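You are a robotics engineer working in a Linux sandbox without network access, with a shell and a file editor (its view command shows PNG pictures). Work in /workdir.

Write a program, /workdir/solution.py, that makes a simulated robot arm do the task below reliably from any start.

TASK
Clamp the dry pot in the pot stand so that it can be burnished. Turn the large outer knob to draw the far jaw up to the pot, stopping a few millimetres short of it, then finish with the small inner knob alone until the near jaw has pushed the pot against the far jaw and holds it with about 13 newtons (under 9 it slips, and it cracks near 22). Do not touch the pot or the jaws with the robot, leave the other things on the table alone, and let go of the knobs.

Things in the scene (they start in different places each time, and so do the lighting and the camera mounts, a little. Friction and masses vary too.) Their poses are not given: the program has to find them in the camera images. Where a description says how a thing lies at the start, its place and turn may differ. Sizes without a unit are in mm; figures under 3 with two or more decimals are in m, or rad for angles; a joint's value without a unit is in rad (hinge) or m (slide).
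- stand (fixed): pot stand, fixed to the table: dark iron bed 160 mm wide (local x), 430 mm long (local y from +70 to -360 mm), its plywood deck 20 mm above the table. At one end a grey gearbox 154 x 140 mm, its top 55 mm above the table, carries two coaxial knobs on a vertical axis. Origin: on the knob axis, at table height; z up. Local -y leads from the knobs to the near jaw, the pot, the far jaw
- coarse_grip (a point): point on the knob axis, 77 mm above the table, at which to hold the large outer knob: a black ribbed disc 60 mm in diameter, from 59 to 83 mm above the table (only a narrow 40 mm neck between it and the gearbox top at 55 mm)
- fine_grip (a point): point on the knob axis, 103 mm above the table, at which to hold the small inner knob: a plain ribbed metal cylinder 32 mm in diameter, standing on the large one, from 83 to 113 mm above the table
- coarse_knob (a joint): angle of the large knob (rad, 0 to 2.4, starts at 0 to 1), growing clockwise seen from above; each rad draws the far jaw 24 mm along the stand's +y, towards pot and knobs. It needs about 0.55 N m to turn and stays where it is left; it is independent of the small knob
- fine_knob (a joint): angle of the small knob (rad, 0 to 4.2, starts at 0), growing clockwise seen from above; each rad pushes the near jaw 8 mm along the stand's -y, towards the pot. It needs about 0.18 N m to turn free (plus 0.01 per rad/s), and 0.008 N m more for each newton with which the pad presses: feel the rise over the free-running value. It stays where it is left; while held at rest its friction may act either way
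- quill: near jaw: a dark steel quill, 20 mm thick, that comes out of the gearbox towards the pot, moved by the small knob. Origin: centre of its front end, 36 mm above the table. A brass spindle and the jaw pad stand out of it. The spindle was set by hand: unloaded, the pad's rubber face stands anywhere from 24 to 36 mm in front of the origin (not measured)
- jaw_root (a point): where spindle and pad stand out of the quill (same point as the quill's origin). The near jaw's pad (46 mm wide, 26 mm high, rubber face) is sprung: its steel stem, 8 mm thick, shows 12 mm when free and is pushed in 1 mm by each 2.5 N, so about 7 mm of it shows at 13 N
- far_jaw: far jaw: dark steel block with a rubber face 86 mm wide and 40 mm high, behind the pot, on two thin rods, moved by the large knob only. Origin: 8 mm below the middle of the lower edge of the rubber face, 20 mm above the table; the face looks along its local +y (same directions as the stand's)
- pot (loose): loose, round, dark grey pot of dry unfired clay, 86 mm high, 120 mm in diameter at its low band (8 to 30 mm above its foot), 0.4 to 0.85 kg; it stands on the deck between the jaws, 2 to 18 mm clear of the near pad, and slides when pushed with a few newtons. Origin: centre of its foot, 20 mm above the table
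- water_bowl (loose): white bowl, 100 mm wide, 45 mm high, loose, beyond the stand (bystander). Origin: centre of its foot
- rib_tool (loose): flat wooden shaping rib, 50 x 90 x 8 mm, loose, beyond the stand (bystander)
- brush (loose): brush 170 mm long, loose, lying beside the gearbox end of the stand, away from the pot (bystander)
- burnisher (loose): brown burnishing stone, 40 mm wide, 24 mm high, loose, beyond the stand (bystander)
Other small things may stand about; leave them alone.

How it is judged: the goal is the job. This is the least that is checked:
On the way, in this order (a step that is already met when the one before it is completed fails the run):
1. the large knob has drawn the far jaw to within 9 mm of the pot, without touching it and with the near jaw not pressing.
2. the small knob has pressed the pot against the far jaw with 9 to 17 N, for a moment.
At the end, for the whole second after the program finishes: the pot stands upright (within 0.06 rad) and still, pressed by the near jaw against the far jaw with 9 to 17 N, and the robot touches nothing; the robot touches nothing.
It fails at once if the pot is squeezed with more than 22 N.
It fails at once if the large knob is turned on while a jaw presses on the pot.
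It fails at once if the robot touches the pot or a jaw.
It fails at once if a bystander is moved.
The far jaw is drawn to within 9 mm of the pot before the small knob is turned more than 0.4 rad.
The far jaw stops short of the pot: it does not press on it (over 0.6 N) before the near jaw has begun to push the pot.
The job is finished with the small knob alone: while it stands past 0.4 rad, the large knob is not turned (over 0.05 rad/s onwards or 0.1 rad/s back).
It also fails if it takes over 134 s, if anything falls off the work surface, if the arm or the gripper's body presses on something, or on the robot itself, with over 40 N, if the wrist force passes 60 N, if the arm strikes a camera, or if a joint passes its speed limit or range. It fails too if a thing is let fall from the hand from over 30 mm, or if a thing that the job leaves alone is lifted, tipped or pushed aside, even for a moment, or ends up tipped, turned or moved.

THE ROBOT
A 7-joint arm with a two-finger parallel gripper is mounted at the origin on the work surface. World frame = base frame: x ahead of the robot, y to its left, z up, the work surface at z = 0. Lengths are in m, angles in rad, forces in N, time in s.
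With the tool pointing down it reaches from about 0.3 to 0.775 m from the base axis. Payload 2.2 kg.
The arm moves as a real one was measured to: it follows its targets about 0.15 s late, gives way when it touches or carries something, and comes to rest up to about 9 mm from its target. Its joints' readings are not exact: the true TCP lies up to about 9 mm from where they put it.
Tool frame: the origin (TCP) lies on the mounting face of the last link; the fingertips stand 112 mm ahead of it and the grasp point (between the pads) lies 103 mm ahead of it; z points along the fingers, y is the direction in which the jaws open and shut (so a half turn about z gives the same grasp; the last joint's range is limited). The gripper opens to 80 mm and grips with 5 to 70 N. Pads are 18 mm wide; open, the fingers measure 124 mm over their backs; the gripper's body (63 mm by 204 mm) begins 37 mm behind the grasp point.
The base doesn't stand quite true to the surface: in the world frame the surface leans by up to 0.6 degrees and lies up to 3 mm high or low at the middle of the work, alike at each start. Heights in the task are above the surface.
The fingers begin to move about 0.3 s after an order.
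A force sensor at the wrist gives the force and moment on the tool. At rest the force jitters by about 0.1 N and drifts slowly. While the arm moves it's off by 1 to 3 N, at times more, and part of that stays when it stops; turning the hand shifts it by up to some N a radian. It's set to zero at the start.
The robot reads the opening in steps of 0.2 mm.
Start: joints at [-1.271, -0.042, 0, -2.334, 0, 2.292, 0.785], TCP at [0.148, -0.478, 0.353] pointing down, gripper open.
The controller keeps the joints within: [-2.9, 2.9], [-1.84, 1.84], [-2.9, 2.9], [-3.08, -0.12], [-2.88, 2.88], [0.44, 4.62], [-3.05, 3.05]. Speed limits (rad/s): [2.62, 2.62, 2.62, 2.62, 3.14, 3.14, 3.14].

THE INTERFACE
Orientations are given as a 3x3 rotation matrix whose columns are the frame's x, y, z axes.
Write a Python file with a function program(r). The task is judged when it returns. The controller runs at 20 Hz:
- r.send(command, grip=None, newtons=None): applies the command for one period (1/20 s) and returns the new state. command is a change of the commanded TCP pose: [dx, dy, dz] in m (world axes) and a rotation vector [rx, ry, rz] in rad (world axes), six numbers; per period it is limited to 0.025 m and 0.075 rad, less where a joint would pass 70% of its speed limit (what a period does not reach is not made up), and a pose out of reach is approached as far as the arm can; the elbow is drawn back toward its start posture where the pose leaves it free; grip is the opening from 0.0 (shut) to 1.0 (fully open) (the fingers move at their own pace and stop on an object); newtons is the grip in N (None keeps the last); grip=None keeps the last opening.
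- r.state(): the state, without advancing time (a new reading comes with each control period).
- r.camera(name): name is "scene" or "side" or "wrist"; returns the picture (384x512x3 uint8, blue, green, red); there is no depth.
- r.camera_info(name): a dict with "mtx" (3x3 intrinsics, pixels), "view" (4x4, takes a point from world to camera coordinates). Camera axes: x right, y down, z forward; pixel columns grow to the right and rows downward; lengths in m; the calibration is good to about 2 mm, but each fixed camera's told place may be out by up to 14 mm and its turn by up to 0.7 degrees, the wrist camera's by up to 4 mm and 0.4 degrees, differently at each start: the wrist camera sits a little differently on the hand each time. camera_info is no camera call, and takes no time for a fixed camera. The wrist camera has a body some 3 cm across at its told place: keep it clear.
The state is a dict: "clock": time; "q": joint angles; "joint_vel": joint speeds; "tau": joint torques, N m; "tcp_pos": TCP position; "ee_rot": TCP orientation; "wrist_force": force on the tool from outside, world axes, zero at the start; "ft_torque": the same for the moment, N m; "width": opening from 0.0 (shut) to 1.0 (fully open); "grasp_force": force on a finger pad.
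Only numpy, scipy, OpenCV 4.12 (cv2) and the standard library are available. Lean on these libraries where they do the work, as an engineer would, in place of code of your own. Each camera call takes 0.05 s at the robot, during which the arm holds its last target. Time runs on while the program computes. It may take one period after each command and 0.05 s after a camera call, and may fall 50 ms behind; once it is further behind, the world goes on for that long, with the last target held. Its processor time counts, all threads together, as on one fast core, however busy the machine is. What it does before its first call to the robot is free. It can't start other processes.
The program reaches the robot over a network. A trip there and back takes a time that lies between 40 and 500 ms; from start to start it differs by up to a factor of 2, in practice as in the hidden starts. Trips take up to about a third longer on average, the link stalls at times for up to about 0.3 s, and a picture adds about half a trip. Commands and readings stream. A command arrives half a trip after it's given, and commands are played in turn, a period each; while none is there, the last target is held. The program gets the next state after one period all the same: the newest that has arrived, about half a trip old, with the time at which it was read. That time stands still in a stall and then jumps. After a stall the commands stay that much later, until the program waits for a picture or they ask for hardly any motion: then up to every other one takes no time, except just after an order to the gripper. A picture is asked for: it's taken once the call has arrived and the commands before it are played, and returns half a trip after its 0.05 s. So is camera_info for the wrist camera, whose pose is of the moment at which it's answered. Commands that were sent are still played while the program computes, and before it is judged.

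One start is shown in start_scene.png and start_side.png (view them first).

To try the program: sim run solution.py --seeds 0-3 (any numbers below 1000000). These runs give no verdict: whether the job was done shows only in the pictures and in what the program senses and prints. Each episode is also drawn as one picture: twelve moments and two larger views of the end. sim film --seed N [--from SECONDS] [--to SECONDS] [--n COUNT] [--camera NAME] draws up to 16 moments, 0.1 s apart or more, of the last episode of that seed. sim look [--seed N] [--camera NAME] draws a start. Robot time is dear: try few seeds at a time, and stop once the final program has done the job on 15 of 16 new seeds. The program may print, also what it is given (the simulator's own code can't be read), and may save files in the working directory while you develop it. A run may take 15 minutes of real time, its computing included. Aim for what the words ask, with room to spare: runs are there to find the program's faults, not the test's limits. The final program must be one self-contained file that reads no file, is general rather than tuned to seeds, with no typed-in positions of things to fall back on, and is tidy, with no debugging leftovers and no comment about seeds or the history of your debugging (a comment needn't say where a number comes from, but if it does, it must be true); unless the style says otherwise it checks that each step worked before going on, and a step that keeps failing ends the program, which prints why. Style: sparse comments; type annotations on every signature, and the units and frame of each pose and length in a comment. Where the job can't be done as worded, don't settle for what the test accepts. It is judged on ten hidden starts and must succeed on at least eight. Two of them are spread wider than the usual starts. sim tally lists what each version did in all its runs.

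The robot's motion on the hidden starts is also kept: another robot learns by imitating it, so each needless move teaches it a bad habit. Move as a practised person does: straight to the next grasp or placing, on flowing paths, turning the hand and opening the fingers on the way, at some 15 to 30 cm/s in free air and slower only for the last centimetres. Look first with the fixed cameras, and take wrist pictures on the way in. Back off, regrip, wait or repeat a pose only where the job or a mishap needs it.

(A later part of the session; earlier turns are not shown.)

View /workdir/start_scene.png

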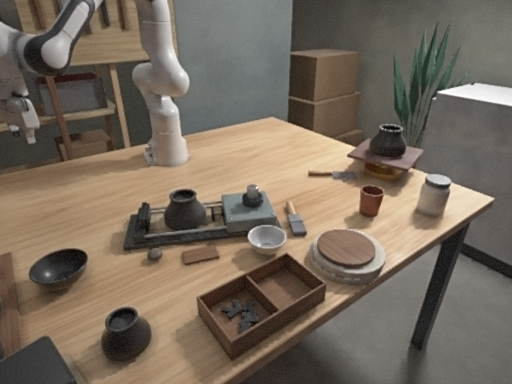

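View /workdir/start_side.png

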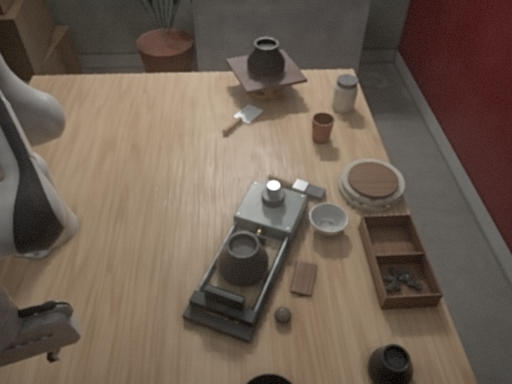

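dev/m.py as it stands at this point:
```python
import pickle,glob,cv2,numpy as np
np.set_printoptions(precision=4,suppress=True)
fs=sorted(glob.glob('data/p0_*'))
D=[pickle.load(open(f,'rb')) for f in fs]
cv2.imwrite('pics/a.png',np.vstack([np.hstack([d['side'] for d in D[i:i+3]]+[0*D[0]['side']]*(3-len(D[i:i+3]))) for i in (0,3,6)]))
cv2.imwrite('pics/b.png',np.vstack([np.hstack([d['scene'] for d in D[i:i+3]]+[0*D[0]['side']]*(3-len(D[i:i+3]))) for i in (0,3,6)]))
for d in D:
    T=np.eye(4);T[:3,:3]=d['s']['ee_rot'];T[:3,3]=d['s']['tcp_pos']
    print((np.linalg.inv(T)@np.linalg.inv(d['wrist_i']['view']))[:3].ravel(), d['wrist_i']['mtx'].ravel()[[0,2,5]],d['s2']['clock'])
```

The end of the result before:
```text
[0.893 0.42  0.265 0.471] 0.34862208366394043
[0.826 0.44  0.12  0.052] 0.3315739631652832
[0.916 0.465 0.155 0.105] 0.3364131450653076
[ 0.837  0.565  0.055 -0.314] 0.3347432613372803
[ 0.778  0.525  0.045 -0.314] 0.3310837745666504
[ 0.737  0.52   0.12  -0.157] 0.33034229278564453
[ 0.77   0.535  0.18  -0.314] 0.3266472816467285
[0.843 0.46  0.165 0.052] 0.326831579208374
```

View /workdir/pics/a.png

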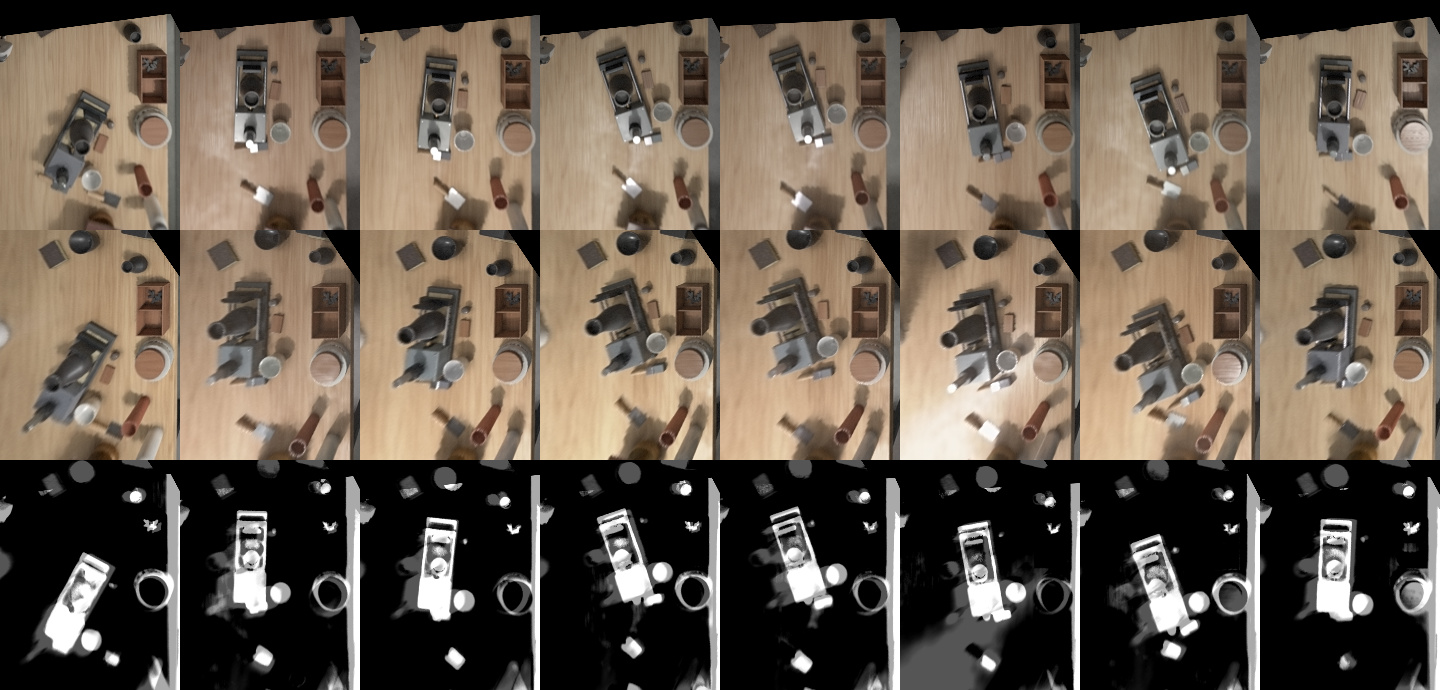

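```bash
cd /workdir; cat > dev/common.py <<'E'
from scipy.spatial.transform import Rotation as Rot
import pickle,os
def down(psi): return Rot.from_euler('z',psi).as_matrix()@np.diag([1.,-1,-1])
class A:
    def __init__(s,r):
        s.r=r; s.s=r.state(); s.p=s.s['tcp_pos'].copy(); s.R=s.s['ee_rot'].copy(); s.log=[]; s.pics=[]; s.tag=''
    def step(s,p,R,grip=None,n=None):
        c=np.r_[p-s.p,Rot.from_matrix(R@s.R.T).as_rotvec()]
        s.s=s.r.send(c,grip,n); s.p=p.copy(); s.R=R; s.log.append(dict(s.s,cp=s.p,cR=R,tag=s.tag))
    def move(s,p,R,v=0.2,grip=None):
        p=np.array(p);p0=s.p;R0=s.R;w=Rot.from_matrix(R@R0.T).as_rotvec()
        n=int(max(np.linalg.norm(p-p0)/v,np.linalg.norm(w)/0.7,0.4)*20)+1
        for i in range(1,n+1):
            t=i/n;t=t*t*(3-2*t); s.step(p0+(p-p0)*t,Rot.from_rotvec(w*t).as_matrix()@R0,grip)
    def wait(s,n,grip=None,N=None):
        for i in range(n): s.step(s.p,s.R,grip,N)
    def pic(s,name='wrist'):
        im=s.r.camera(name); st=s.r.state(); i=s.r.camera_info(name); s.pics.append(dict(im=im,info=i,st=st,name=name,tag=s.tag)); return im,i
E
(sed '/^if __name__/,$d' dev/c.py; cat dev/common.py; cat <<'E'
def program(r):
    a=A(r); d={}
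    for n in ('scene','side'): d[n],d[n+'_i']=a.pic(n)
    (sc,x,y,yaw),_=coarse(d)
    Rs=Rot.from_euler('z',yaw).as_matrix(); o=np.array([x,y,0])+Rs@[0,-.025,0]
    for (px,py,pz,dpsi) in [(0,-.27,.36,0),(0.0,-.25,.28,0),(0,-.15,.36,0),(0,-.11,.28,0),(0,0,.30,0),(0,0,.25,-.8),(0,0,.25,-1.2)]:
        a.move(o+Rs@[px,py,pz],down(yaw+dpsi)); a.wait(8); a.pic()
    pickle.dump(dict(log=a.log,pics=a.pics,o=o,yaw=yaw),open(f'/workdir/data/p1_{int(d["side"].sum())}.pkl','wb'))
E
) > dev/probe1.py; sim run dev/probe1.py --seeds 0-2; ls data
cat > dev/m.py <<'E'
import pickle,glob,cv2,numpy as np
for k,f in enumerate(sorted(glob.glob('data/p1_*'))):
    d=pickle.load(open(f,'rb')); P=[p['im'] for p in d['pics']]
    cv2.imwrite(f'pics/a{k}.png',np.vstack([np.hstack(P[i:i+3]) for i in (0,3,6)]))
E
python3 dev/m.py
```

View /workdir/pics/a0.png

View /workdir/pics/a2.png

```text
seed 0: ran (20.06 s, 0.37 s of it while the program computed)
  peaks (forces smoothed over 0.04 s; joint_speed as a share of its limit): {'wrist_N': 2.47, 'joint_speed': 0.33}
seed 1: ran (17.14 s, 0.38 s of it while the program computed)
  peaks (forces smoothed over 0.04 s; joint_speed as a share of its limit): {'wrist_N': 2.71, 'joint_speed': 0.32}
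seed 2: ran (19.72 s, 0.37 s of it while the program computed)
  peaks (forces smoothed over 0.04 s; joint_speed as a share of its limit): {'wrist_N': 2.47, 'joint_speed': 0.33}
seed 0 drawn, picture: /workdir/pics/film_11_0.png
seed 1 drawn, picture: /workdir/pics/film_11_1.png
seed 2 drawn, picture: /workdir/pics/film_11_2.png
3 run
p0_0_64833823.pkl
p0_1_57883222.pkl
p0_2_61603509.pkl
p0_3_62751931.pkl
p0_4_56922458.pkl
p0_5_58123301.pkl
p0_6_60365746.pkl
p0_7_65769868.pkl
p1_57883222.pkl
p1_61603509.pkl
p1_64833823.pkl
```

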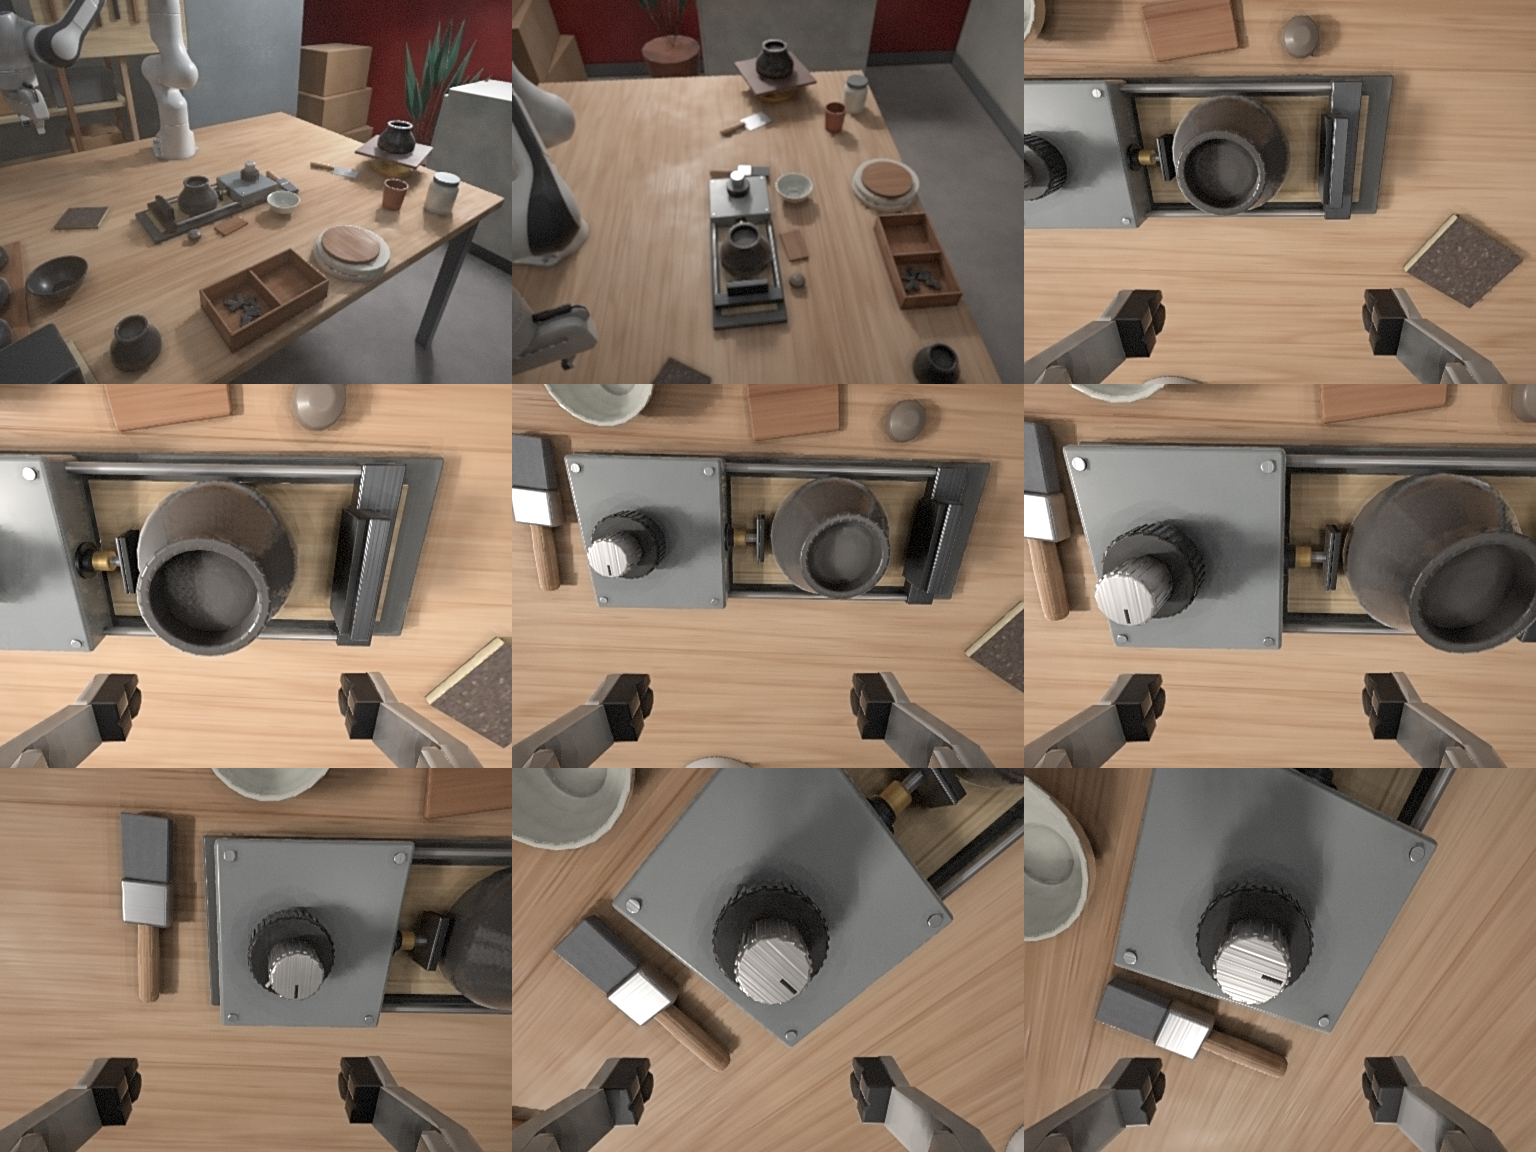

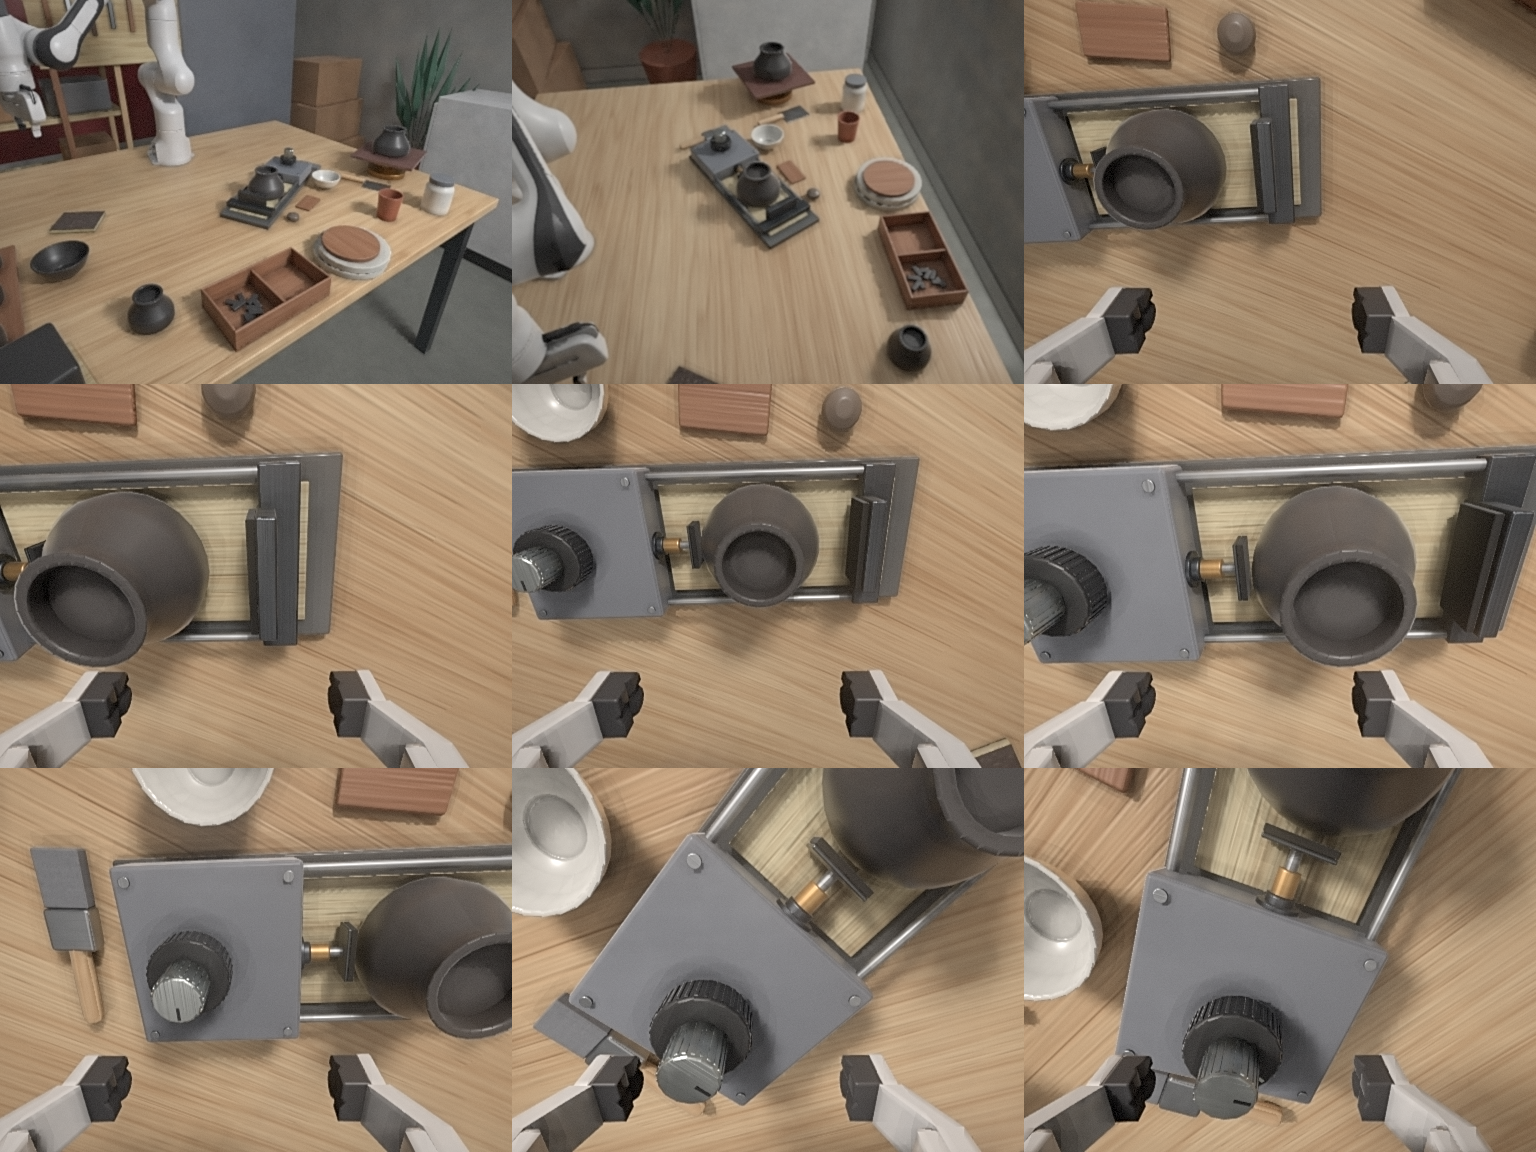

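```bash
cd /workdir; cat > dev/m.py <<'E'
import pickle,glob,cv2,numpy as np
np.set_printoptions(precision=4,suppress=True,linewidth=170)
D=[pickle.load(open(f,'rb')) for f in sorted(glob.glob('data/p1_*'))]
def up(im,s=3): return cv2.resize((255*(im/255.)**0.7).astype('u1'),None,fx=s,fy=s,interpolation=cv2.INTER_CUBIC)
cv2.imwrite('pics/a0.png',up(D[2]['pics'][5]['im']))
cv2.imwrite('pics/a1.png',up(D[0]['pics'][3]['im']))
cv2.imwrite('pics/a2.png',up(D[1]['pics'][4]['im']))
from scipy.spatial.transform import Rotation as Rot
L=D[0]['log']
for l in L[::4]:
    print(round(l['clock'],2),(l['tcp_pos']-l['cp'])*1000,Rot.from_matrix(l['ee_rot']@l['cR'].T).as_rotvec(),l['wrist_force'],l['ft_torque'])
E
python3 dev/m.py
```

View /workdir/pics/a0.png

View /workdir/pics/a1.png

View /workdir/pics/a2.png

```text
1.61 [-0.4656 -0.4603 -0.0258] [ 0.     0.    -0.002] [-0.0034  0.0602  0.0656] [0.005  0.0071 0.0024]
1.75 [-11.0231 -10.8422  -0.2522] [ 0.      0.     -0.0474] [ 0.1772 -0.0061 -0.1406] [-0.0137  0.0028  0.006 ]
1.93 [-33.3772 -32.8224  -0.7372] [ 0.      0.0001 -0.1434] [ 0.1516  0.0046 -0.0457] [-0.0049  0.0016  0.0017]
2.22 [-63.3233 -62.9588  -1.7923] [ 0.0008  0.0006 -0.2752] [-1.5479 -0.7001  0.3601] [-0.0403  0.0856 -0.0057]
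2.41 [-85.1918 -91.3632  -6.2526] [ 0.008   0.0059 -0.3957] [ 0.0935 -0.447  -0.4686] [-0.0616  0.0484 -0.0036]
2.58 [-103.0598 -114.0814   -8.4319] [ 0.0111  0.0121 -0.4938] [-1.7239 -0.5775  0.3511] [-0.062   0.0326 -0.0026]
2.75 [-115.9084 -127.496    -7.6489] [ 0.007   0.018  -0.5593] [-0.2017  1.4199 -1.9007] [-0.0452  0.039   0.0004]
2.99 [-109.082  -118.9607   -6.5033] [ 0.0013  0.0219 -0.5376] [-2.341  -2.645   0.5211] [-0.0172  0.0544  0.0081]
3.14 [-113.1085 -121.2655   -6.2107] [-0.0015  0.021  -0.5566] [-2.5948  0.001   0.2564] [-0.0199  0.0738  0.01  ]
3.34 [ -99.4475 -104.8342   -5.4368] [-0.0049  0.0181 -0.4949] [-2.741  -2.288  -0.8764] [-0.0076  0.0906  0.0289]
3.54 [-80.7144 -78.4644  -4.6591] [-0.0095  0.0159 -0.3948] [-2.7474 -1.423  -2.8829] [0.0027 0.1188 0.0284]
3.78 [-48.5929 -38.4361   1.5558] [-0.0189  0.0024 -0.2302] [-4.1581 -1.9074  1.5254] [0.0172 0.1543 0.0358]
4.02 [-25.9541 -17.0982   0.7566] [-0.0115 -0.0013 -0.1223] [-5.5749 -1.4137  0.3783] [-0.0783  0.2357  0.0333]
5.3 [-3.0032  0.9675  2.8828] [ 0.0026 -0.0095 -0.0185] [-5.0073 -2.4267 -0.2731] [-0.084   0.2167  0.0476]
5.53 [-2.4196 -9.9684 46.7756] [ 0.0026 -0.0095 -0.0185] [-5.0738 -2.4932 -0.2706] [-0.0979  0.2165  0.0463]
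5.74 [ -1.9826 -18.2988  80.1382] [ 0.0026 -0.0095 -0.0185] [-4.9749 -2.4246 -0.119 ] [-0.0898  0.2126  0.043 ]
5.89 [ -1.889  -18.1205  79.6271] [ 0.0033 -0.0086 -0.0181] [-5.0781 -3.3269  1.193 ] [-0.1279  0.1933  0.0434]
6.16 [-3.5658 -6.9061 36.4403] [0.0198 0.0171 0.0017] [-6.3345 -2.5711  1.1516] [-0.1016  0.1909  0.0513]
7.48 [  2.0006 -23.5085 -21.8073] [0.0204 0.0124 0.0054] [-5.0953 -2.2824 -0.0963] [-0.114   0.1796  0.0536]
7.69 [  4.3266 -67.8654 -57.3486] [0.0204 0.0124 0.0055] [-5.0165 -2.2172 -0.0589] [-0.1144  0.1864  0.0543]
7.91 [  6.0029 -99.0658 -82.377 ] [0.0204 0.0124 0.0057] [-5.3001 -2.2837  0.0481] [-0.1291  0.1822  0.0521]
8.12 [ 11.1104 -86.8128 -74.2316] [ 0.0113 -0.0002  0.0122] [-5.8236 -3.7223 -0.6306] [-0.2713  0.1742  0.0468]
8.3 [ 15.9285 -44.3133 -41.6133] [-0.0012 -0.0029  0.0236] [-3.3039 -3.3649 -0.0097] [-0.0619  0.1377  0.0498]
9.71 [  1.2664 -11.6501  20.2521] [-0.0116 -0.0031  0.014 ] [-5.0851 -2.5878 -0.0968] [-0.0714  0.2067  0.0452]
9.9 [  2.56   -36.2164  69.4272] [-0.0116 -0.0031  0.014 ] [-5.1226 -2.5637 -0.1295] [-0.0734  0.2045  0.0437]
10.11 [  2.818  -41.2497  79.513 ] [-0.0116 -0.0031  0.014 ] [-5.2381 -2.602   0.0075] [-0.0733  0.1938  0.037 ]
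10.25 [  1.4464 -38.9718  76.1649] [-0.0101  0.0044  0.0147] [-6.1695 -3.1364  1.8005] [-0.176   0.122   0.0381]
11.66 [ 1.0099 -9.154  -4.7543] [0.0158 0.0178 0.0049] [-5.226  -2.5166 -0.0102] [-0.1029  0.1713  0.0529]
11.85 [  3.4479 -55.9365 -13.2838] [0.0158 0.0179 0.0049] [-5.2723 -2.486  -0.1235] [-0.1039  0.1628  0.0547]
12.03 [   5.9166 -102.7043  -21.7829] [0.0158 0.0178 0.005 ] [-5.2118 -2.7904 -0.2008] [-0.1273  0.1704  0.0427]
12.21 [   6.712  -102.1287  -22.9717] [0.0154 0.0174 0.0066] [-4.9364 -5.6155  0.3626] [-0.3015  0.1761  0.0484]
12.42 [  6.5768 -58.2169 -17.097 ] [0.011  0.0051 0.0166] [-6.5537 -1.0546  0.0456] [-0.1529  0.1719  0.049 ]
13.8 [ 1.4051 -0.8612 -2.937 ] [ 0.0073 -0.0093  0.0239] [-5.2527 -2.5856 -0.0286] [-0.0862  0.1979  0.0482]
13.99 [ 1.4002 -0.8556  4.424 ] [ 0.0068 -0.0097  0.1418] [-5.1057 -2.5982  0.0207] [-0.0957  0.2079  0.0529]
14.17 [ 1.4063 -0.852  16.1343] [ 0.0059 -0.0104  0.329 ] [-5.1609 -2.4339 -0.0084] [-0.0926  0.2058  0.0444]
14.39 [ 1.4593 -1.1465 29.054 ] [ 0.0053 -0.011   0.5173] [-4.8218 -2.7401  0.1013] [-0.0916  0.1841  0.0534]
14.6 [-0.6471 -1.3762 36.5344] [ 0.007  -0.0029  0.5882] [-5.0264 -1.7045 -0.0078] [-0.081   0.1957  0.0169]
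14.77 [-1.8566 -1.4911 36.1189] [0.011  0.0111 0.5711] [-4.5086 -1.1028  1.7703] [-0.0439  0.1453  0.0452]
14.93 [-2.0695 -1.8179 26.9602] [0.0108 0.0212 0.4273] [-4.1162 -2.3625 -0.5394] [-0.0448  0.1095  0.0355]
15.16 [-1.5789 -1.6842 11.3968] [0.0082 0.0256 0.2039] [-4.4367  0.3649 -0.2038] [-0.0205  0.0741  0.0131]
16.5 [-0.6115 -1.5352  0.8778] [0.0058 0.0251 0.0681] [-2.3517  0.0002  0.0352] [-0.0002  0.0314  0.0165]
16.72 [-0.618  -1.5357  0.8738] [0.0082 0.0245 0.2551] [-2.3781  0.0757  0.2368] [0.0036 0.0321 0.0117]
16.92 [-0.6023 -1.6024  0.8695] [0.0098 0.024  0.3934] [-2.2738 -0.1066  0.0645] [0.0026 0.0151 0.0286]
17.1 [-0.5621 -1.8117  0.8428] [0.0089 0.0242 0.3395] [-1.5942  0.0968  0.9765] [-0.0047  0.0172  0.0249]
17.29 [-0.6208 -1.5621  0.8227] [0.0064 0.0247 0.1851] [-2.0159  0.2324  0.053 ] [ 0.0001 -0.002   0.0007]
```

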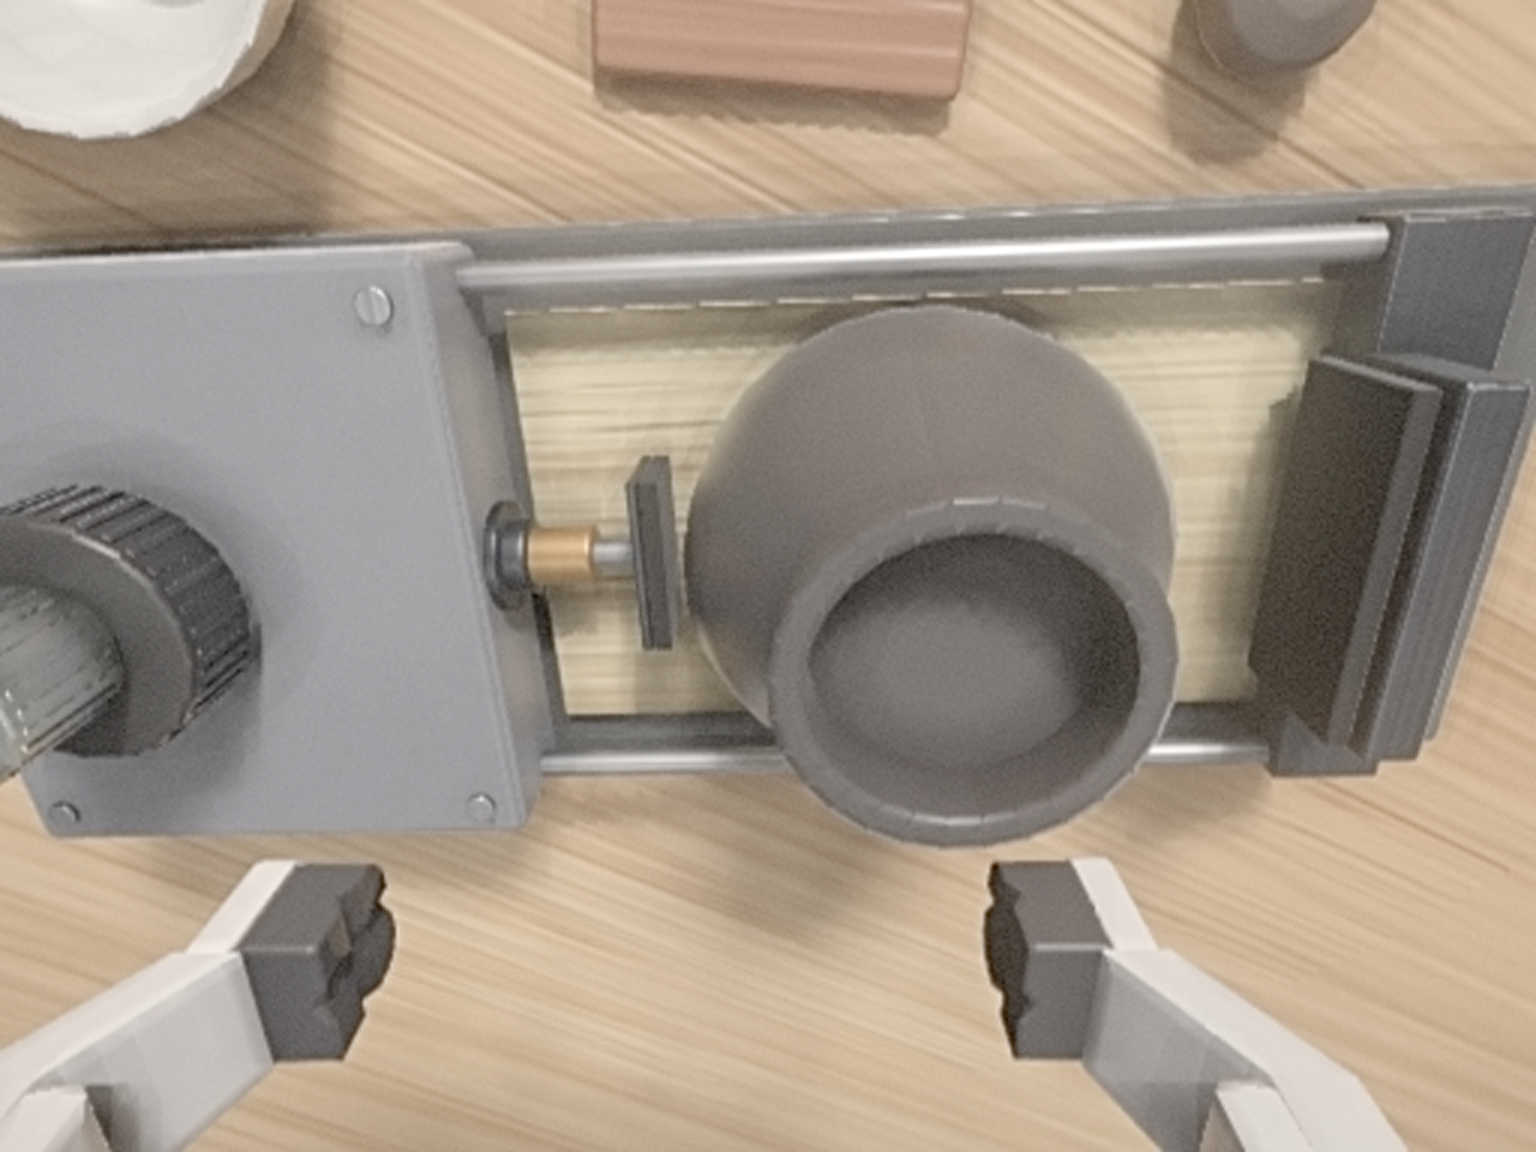

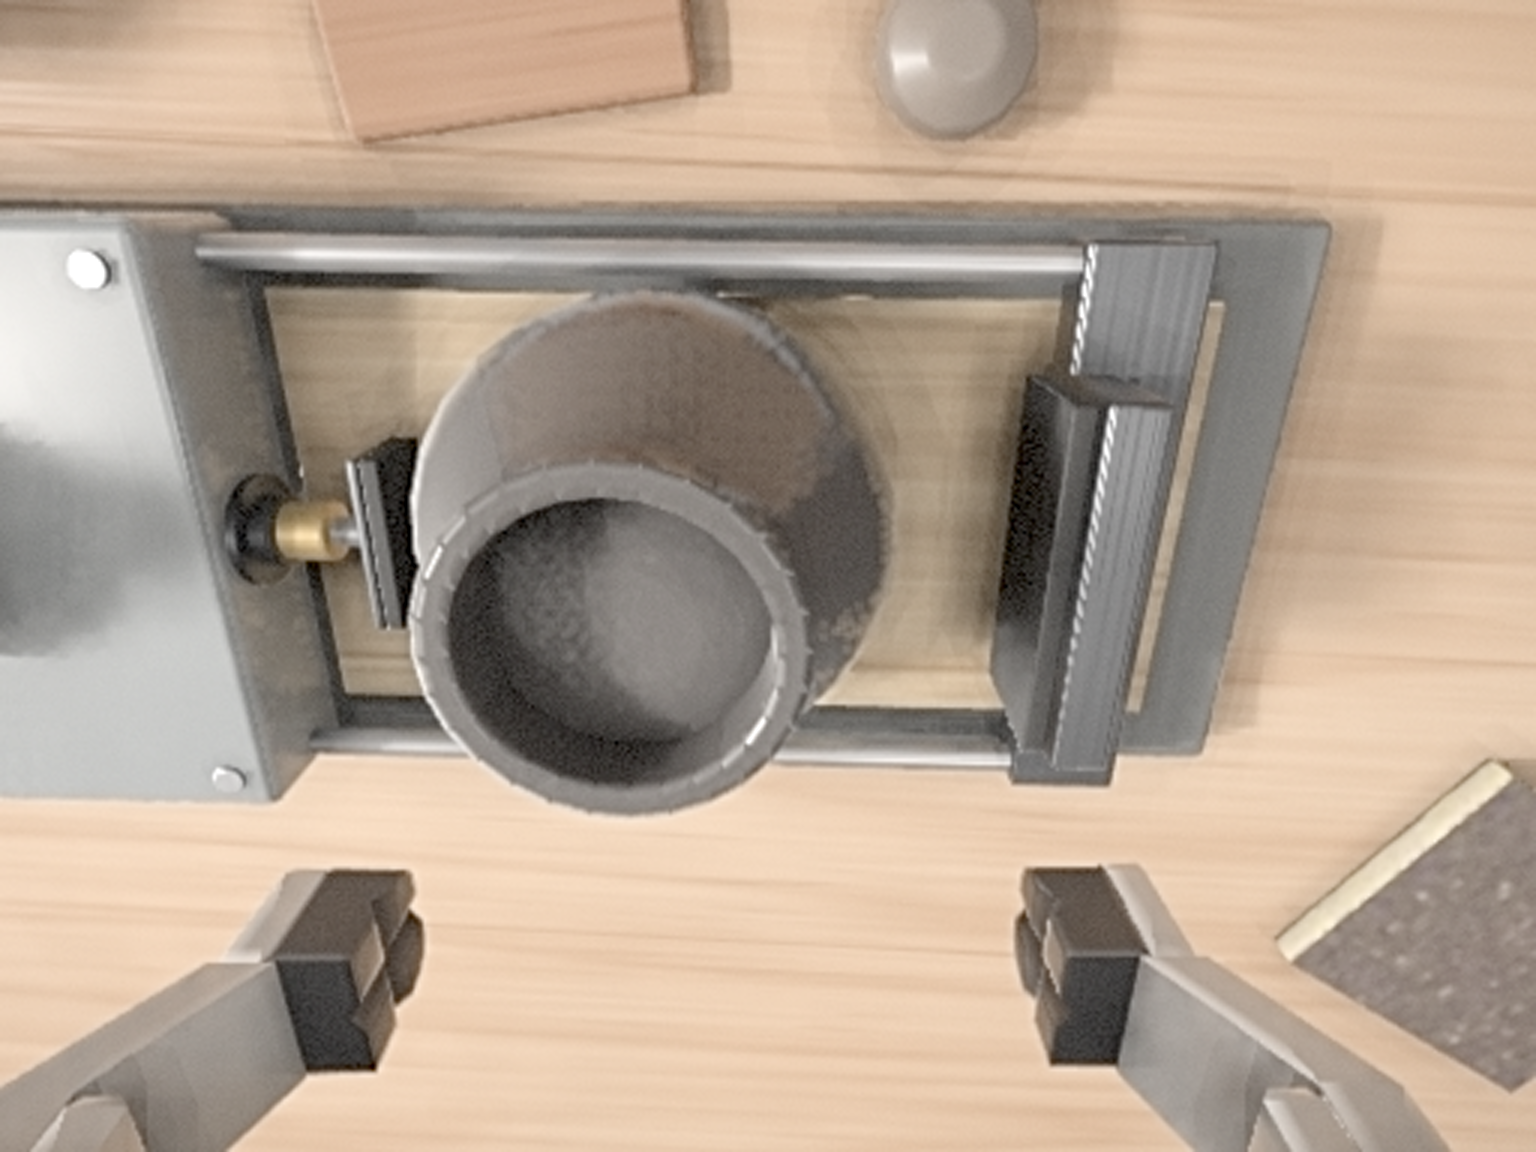

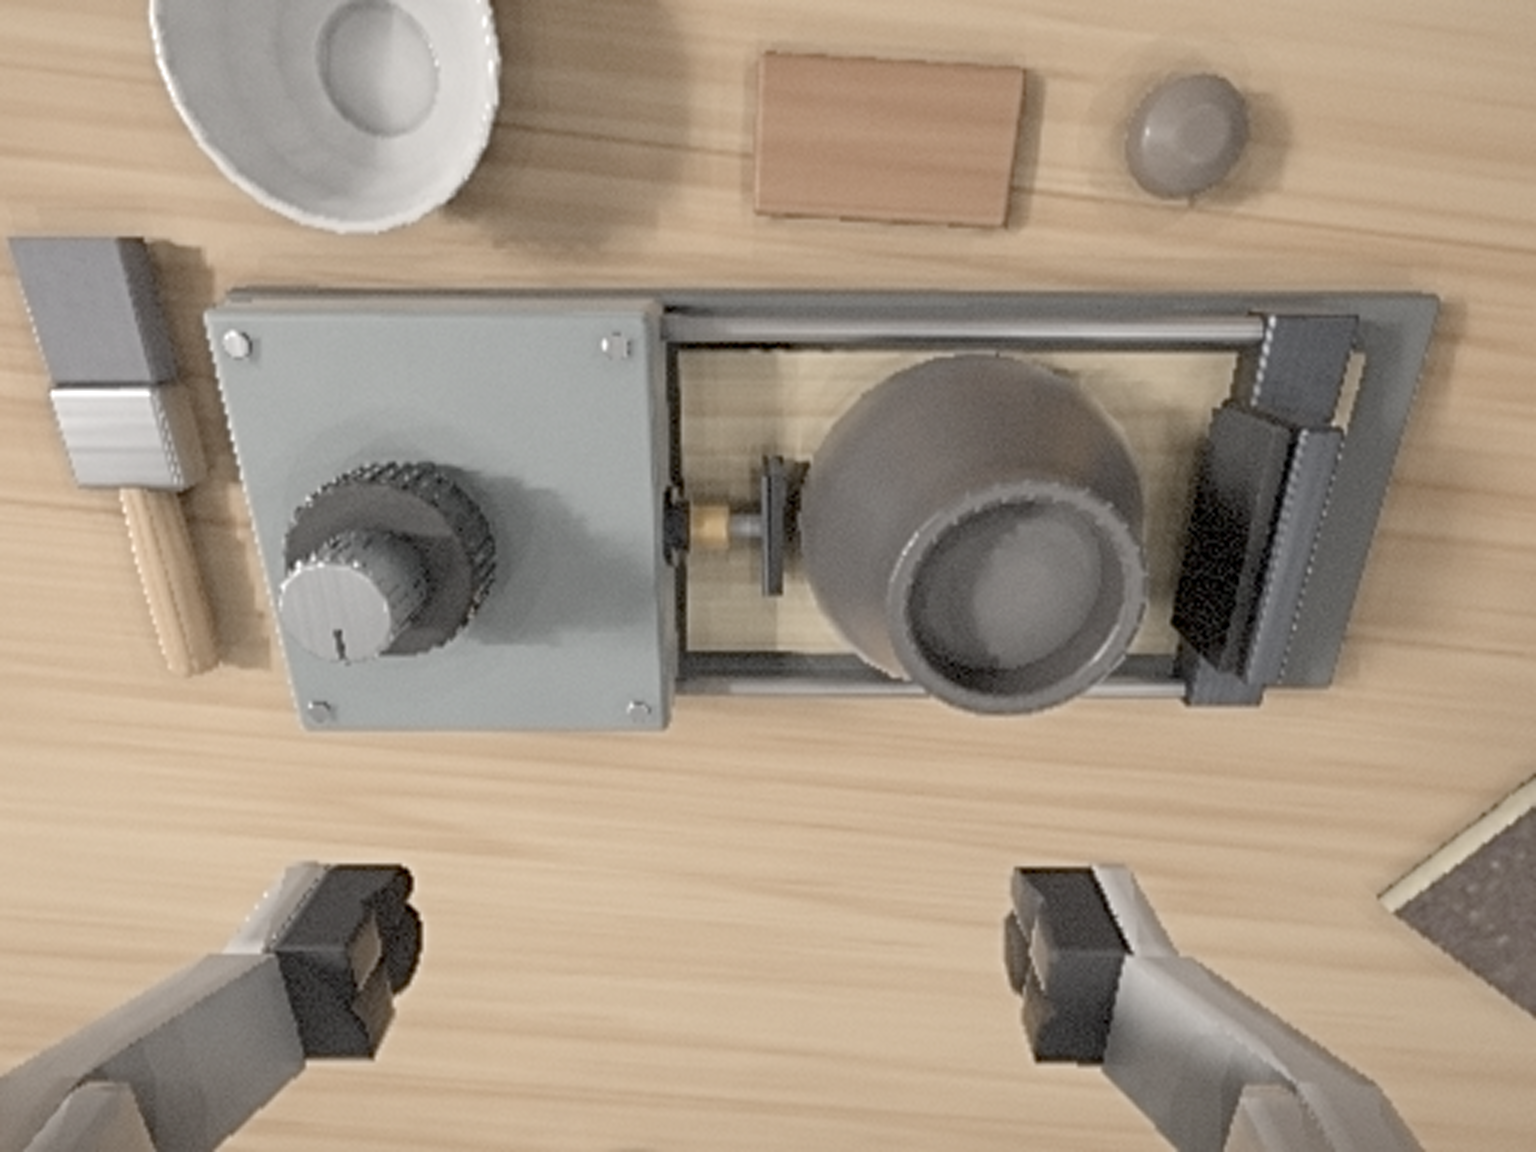

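```bash
cd /workdir; cat > dev/m.py <<'E'
import pickle,glob,cv2,numpy as np
np.set_printoptions(precision=2,suppress=True,linewidth=170)
from scipy.spatial.transform import Rotation as Rot
from scipy.optimize import least_squares
D=[pickle.load(open(f,'rb')) for f in sorted(glob.glob('data/p1_*'))]
for p in D[0]['pics'][2:]:
    T=np.eye(4);T[:3,:3]=p['st']['ee_rot'];T[:3,3]=p['st']['tcp_pos']
    print(p['st']['clock'],(np.linalg.inv(T)@np.linalg.inv(p['info']['view']))[:3,3]*1000,p['st']['joint_vel'])
K=D[0]['pics'][2]['info']['mtx']
views={'a':(D[1],4),'b':(D[0],3),'c':(D[2],5)}
known={'g++':(77,70,55),'g+-':(77,-70,55),'g--':(-77,-70,55),'g-+':(-77,70,55),'k':(0,0,113)}
obs={'a':{'g++':(206,311),'g+-':(657,303),'g--':(670,729),'g-+':(304,729),'k':(335,610),'b+':(1439,295),'b-':(1333,686),'s+-':(616,345),'s--':(638,709),'s++':(237,343),'s-+':(319,710),'d+':(679,348),'d-':(688,653),'de+':(1366,352)},
'b':{'g+-':(128,222),'g--':(272,801),'b+':(1331,223),'b-':(1202,753),'s+-':(88,268),'s--':(228,777),'d+':(266,286),'d-':(343,695),'de+':(1224,303),'de-':(1141,712)},
'c':{'g+-':(420,252),'g--':(522,826),'g-+':(48,837),'s+-':(373,305),'s--':(481,805),'s-+':(64,813),'d+':(505,313),'d-':(567,715)}}
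def pts(x):
    P=dict(known); bz,sx,sy,sz,dx,dy,de=x
    P.update({'b+':(80,-360,bz),'b-':(-80,-360,bz),'s+-':(sx,-sy,sz),'s--':(-sx,-sy,sz),'s++':(sx,sy,sz),'s-+':(-sx,sy,sz),'d+':(dx,dy,20),'d-':(-dx,dy,20),'de+':(dx,de,20),'de-':(-dx,de,20)})
    return P
def proj(c,P):
    q=(Rot.from_rotvec(c[:3]).apply(P)+c[3:])@K.T; return q[...,:2]/q[...,2:]
def res(x):
    P=pts(x[18:]);o=[]
    for i,v in enumerate('abc'):
        for n,u in obs[v].items(): o+=list(proj(x[6*i:6*i+6],np.array(P[n],float))-((np.array(u)+.5)/3-.5))
    return o
x0=[]
for v in 'abc':
    d,i=views[v];T=np.eye(4);T[:3,:3]=Rot.from_euler('z',d['yaw']).as_matrix();T[:3,3]=d['o'];M=d['pics'][i]['info']['view']@T
    x0+=[*Rot.from_matrix(M[:3,:3]).as_rotvec(),*M[:3,3]*1000]
s=least_squares(res,x0+[17,66,59,57,57,-76,-340]);print(s.x[18:],s.fun)
def back(v,u,ax,val):
    c=s.x[6*'abc'.index(v):][:6];R=Rot.from_rotvec(c[:3]).as_matrix();C=-R.T@c[3:];d=R.T@np.linalg.solve(K,[(u[0]+.5)/3-.5,(u[1]+.5)/3-.5,1]);return C+d*(val-C[ax])/d[ax]
for v in 'abc':
    c=s.x[6*'abc'.index(v):][:6];R=Rot.from_rotvec(c[:3]).as_matrix();print('cam',v,-R.T@c[3:])
for n,v,u,ax,val in [('jaw low+','b',(1029,377),2,28),('jaw low-','b',(991,672),2,28),('jaw top+','b',(1071,404),2,68),('jawblock back','b',(1170,407),2,68),('jaw low+','c',(1310,360),2,28),('jaw low-','c',(1249,664),2,28),('jaw top+','c',(1425,391),2,68),
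 ('pad top back+','c',(640,479),2,49),('pad top back-','c',(645,649),2,49),('pad top face-','c',(671,649),2,49),('pad low face+','c',(668,457),2,23),('brass+','c',(594,527),2,33),('brass-','c',(594,585),2,39),('brass0','c',(528,555),2,42),
 ('rim','c',(770,690),2,106),('rim','c',(1178,660),2,106),('rim','c',(965,846),2,106),('rim','c',(985,495),2,106),('band','c',(686,570),2,40),('band','c',(1174,540),2,45),('band','c',(925,305),2,28),('rod+','c',(900,257),2,30),('rod-','c',(650,762),2,30),('rod+','b',(800,256),2,30),('rod-','b',(900,750),2,30),('bar','b',(1216,242),0,76),('bar','b',(1088,243),0,76),('bar','b',(1111,785),0,-76),('bar','b',(1012,783),0,-76)]:
    print(n,v,back(v,u,ax,val))
E
python3 dev/m.py; for s in $(seq 100 115); do sim look --seed $s --camera wrist; done | tail -2
```

```text
4.8833 [82.52 10.34 20.32] [ 0.02 -0.   -0.02 -0.   -0.    0.   -0.  ]
6.9583 [82.54 10.26 20.35] [ 0.  0. -0. -0. -0. -0. -0.]
9.15 [82.54 10.4  20.33] [ 0.01  0.   -0.01 -0.   -0.    0.    0.  ]
11.1333 [82.59 10.26 20.32] [ 0.02  0.   -0.02 -0.   -0.    0.   -0.  ]
13.2417 [82.61 10.35 20.32] [ 0.03  0.   -0.02  0.    0.    0.    0.  ]
15.9583 [82.61 10.19 20.32] [ 0.02  0.   -0.02  0.    0.    0.    0.  ]
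18.075 [82.63 10.19 20.34] [ 0.01 -0.   -0.01  0.    0.    0.    0.  ]
[   0.26   67.29   60.34   56.62   61.18  -77.2  -326.19] [-0.93 -0.6  -6.07  2.69 -3.69  1.23 -3.03 -0.25 14.3  -2.44  0.99  0.33  2.16 -1.7  -2.19 -0.69 -2.13  1.04 -0.14 -0.64 -1.98 -0.55 -0.99  0.72 -0.57  0.66  1.64  0.56
 -0.37 -0.01 -1.11  0.25  0.49  1.24  2.52 -4.52  0.94  0.12 -1.11 -0.51 -0.13  0.59  0.42 -0.6  -0.58  0.4  -0.78  2.26 -1.79  0.83 -0.14  0.43 -0.12  0.14  1.47 -0.49
 -0.11 -0.43 -0.11  0.01  0.6  -0.28  0.3  -0.32]
cam a [  95.74 -116.12  340.45]
cam b [  77.93 -219.05  254.48]
cam c [  81.06 -151.4   253.99]
jaw low+ b [  43.14 -277.64   28.  ]
jaw low- b [ -42.28 -277.33   28.  ]
jaw top+ b [  43.8  -276.85   68.  ]
jawblock back b [  43.6  -297.69   68.  ]
jaw low+ c [  41.91 -282.89   28.  ]
jaw low- c [ -45.4  -282.29   28.  ]
jaw top+ c [  41.41 -284.84   68.  ]
pad top back+ c [  22.95 -113.15   49.  ]
pad top back- c [ -24.05 -109.8    49.  ]
pad top face- c [ -24.28 -116.78   49.  ]
pad low face+ c [  21.54 -116.64   23.  ]
brass+ c [  5.39 -96.25  33.  ]
brass- c [ -9.22 -95.74  39.  ]
brass0 c [  1.26 -79.98  42.  ]
rim c [  -4.64 -145.14  106.  ]
rim c [  -0.46 -223.55  106.  ]
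rim c [ -43.83 -184.96  106.  ]
rim c [  33.91 -185.04  106.  ]
band c [  -5.27 -121.34   40.  ]
band c [   0.73 -247.52   45.  ]
band c [  59.29 -185.21   28.  ]
rod+ c [  70.94 -178.56   30.  ]
rod- c [ -73.06 -103.68   30.  ]
rod+ b [  71.43 -218.2    30.  ]
rod- b [ -68.82 -252.42   30.  ]
bar b [  76.   -318.24   27.68]
bar b [  76.   -270.34   85.36]
bar b [ -76.   -315.58   34.03]
bar b [ -76.   -285.95   34.75]
picture: /workdir/pics/look_19.png
picture: /workdir/pics/look_20.png
```

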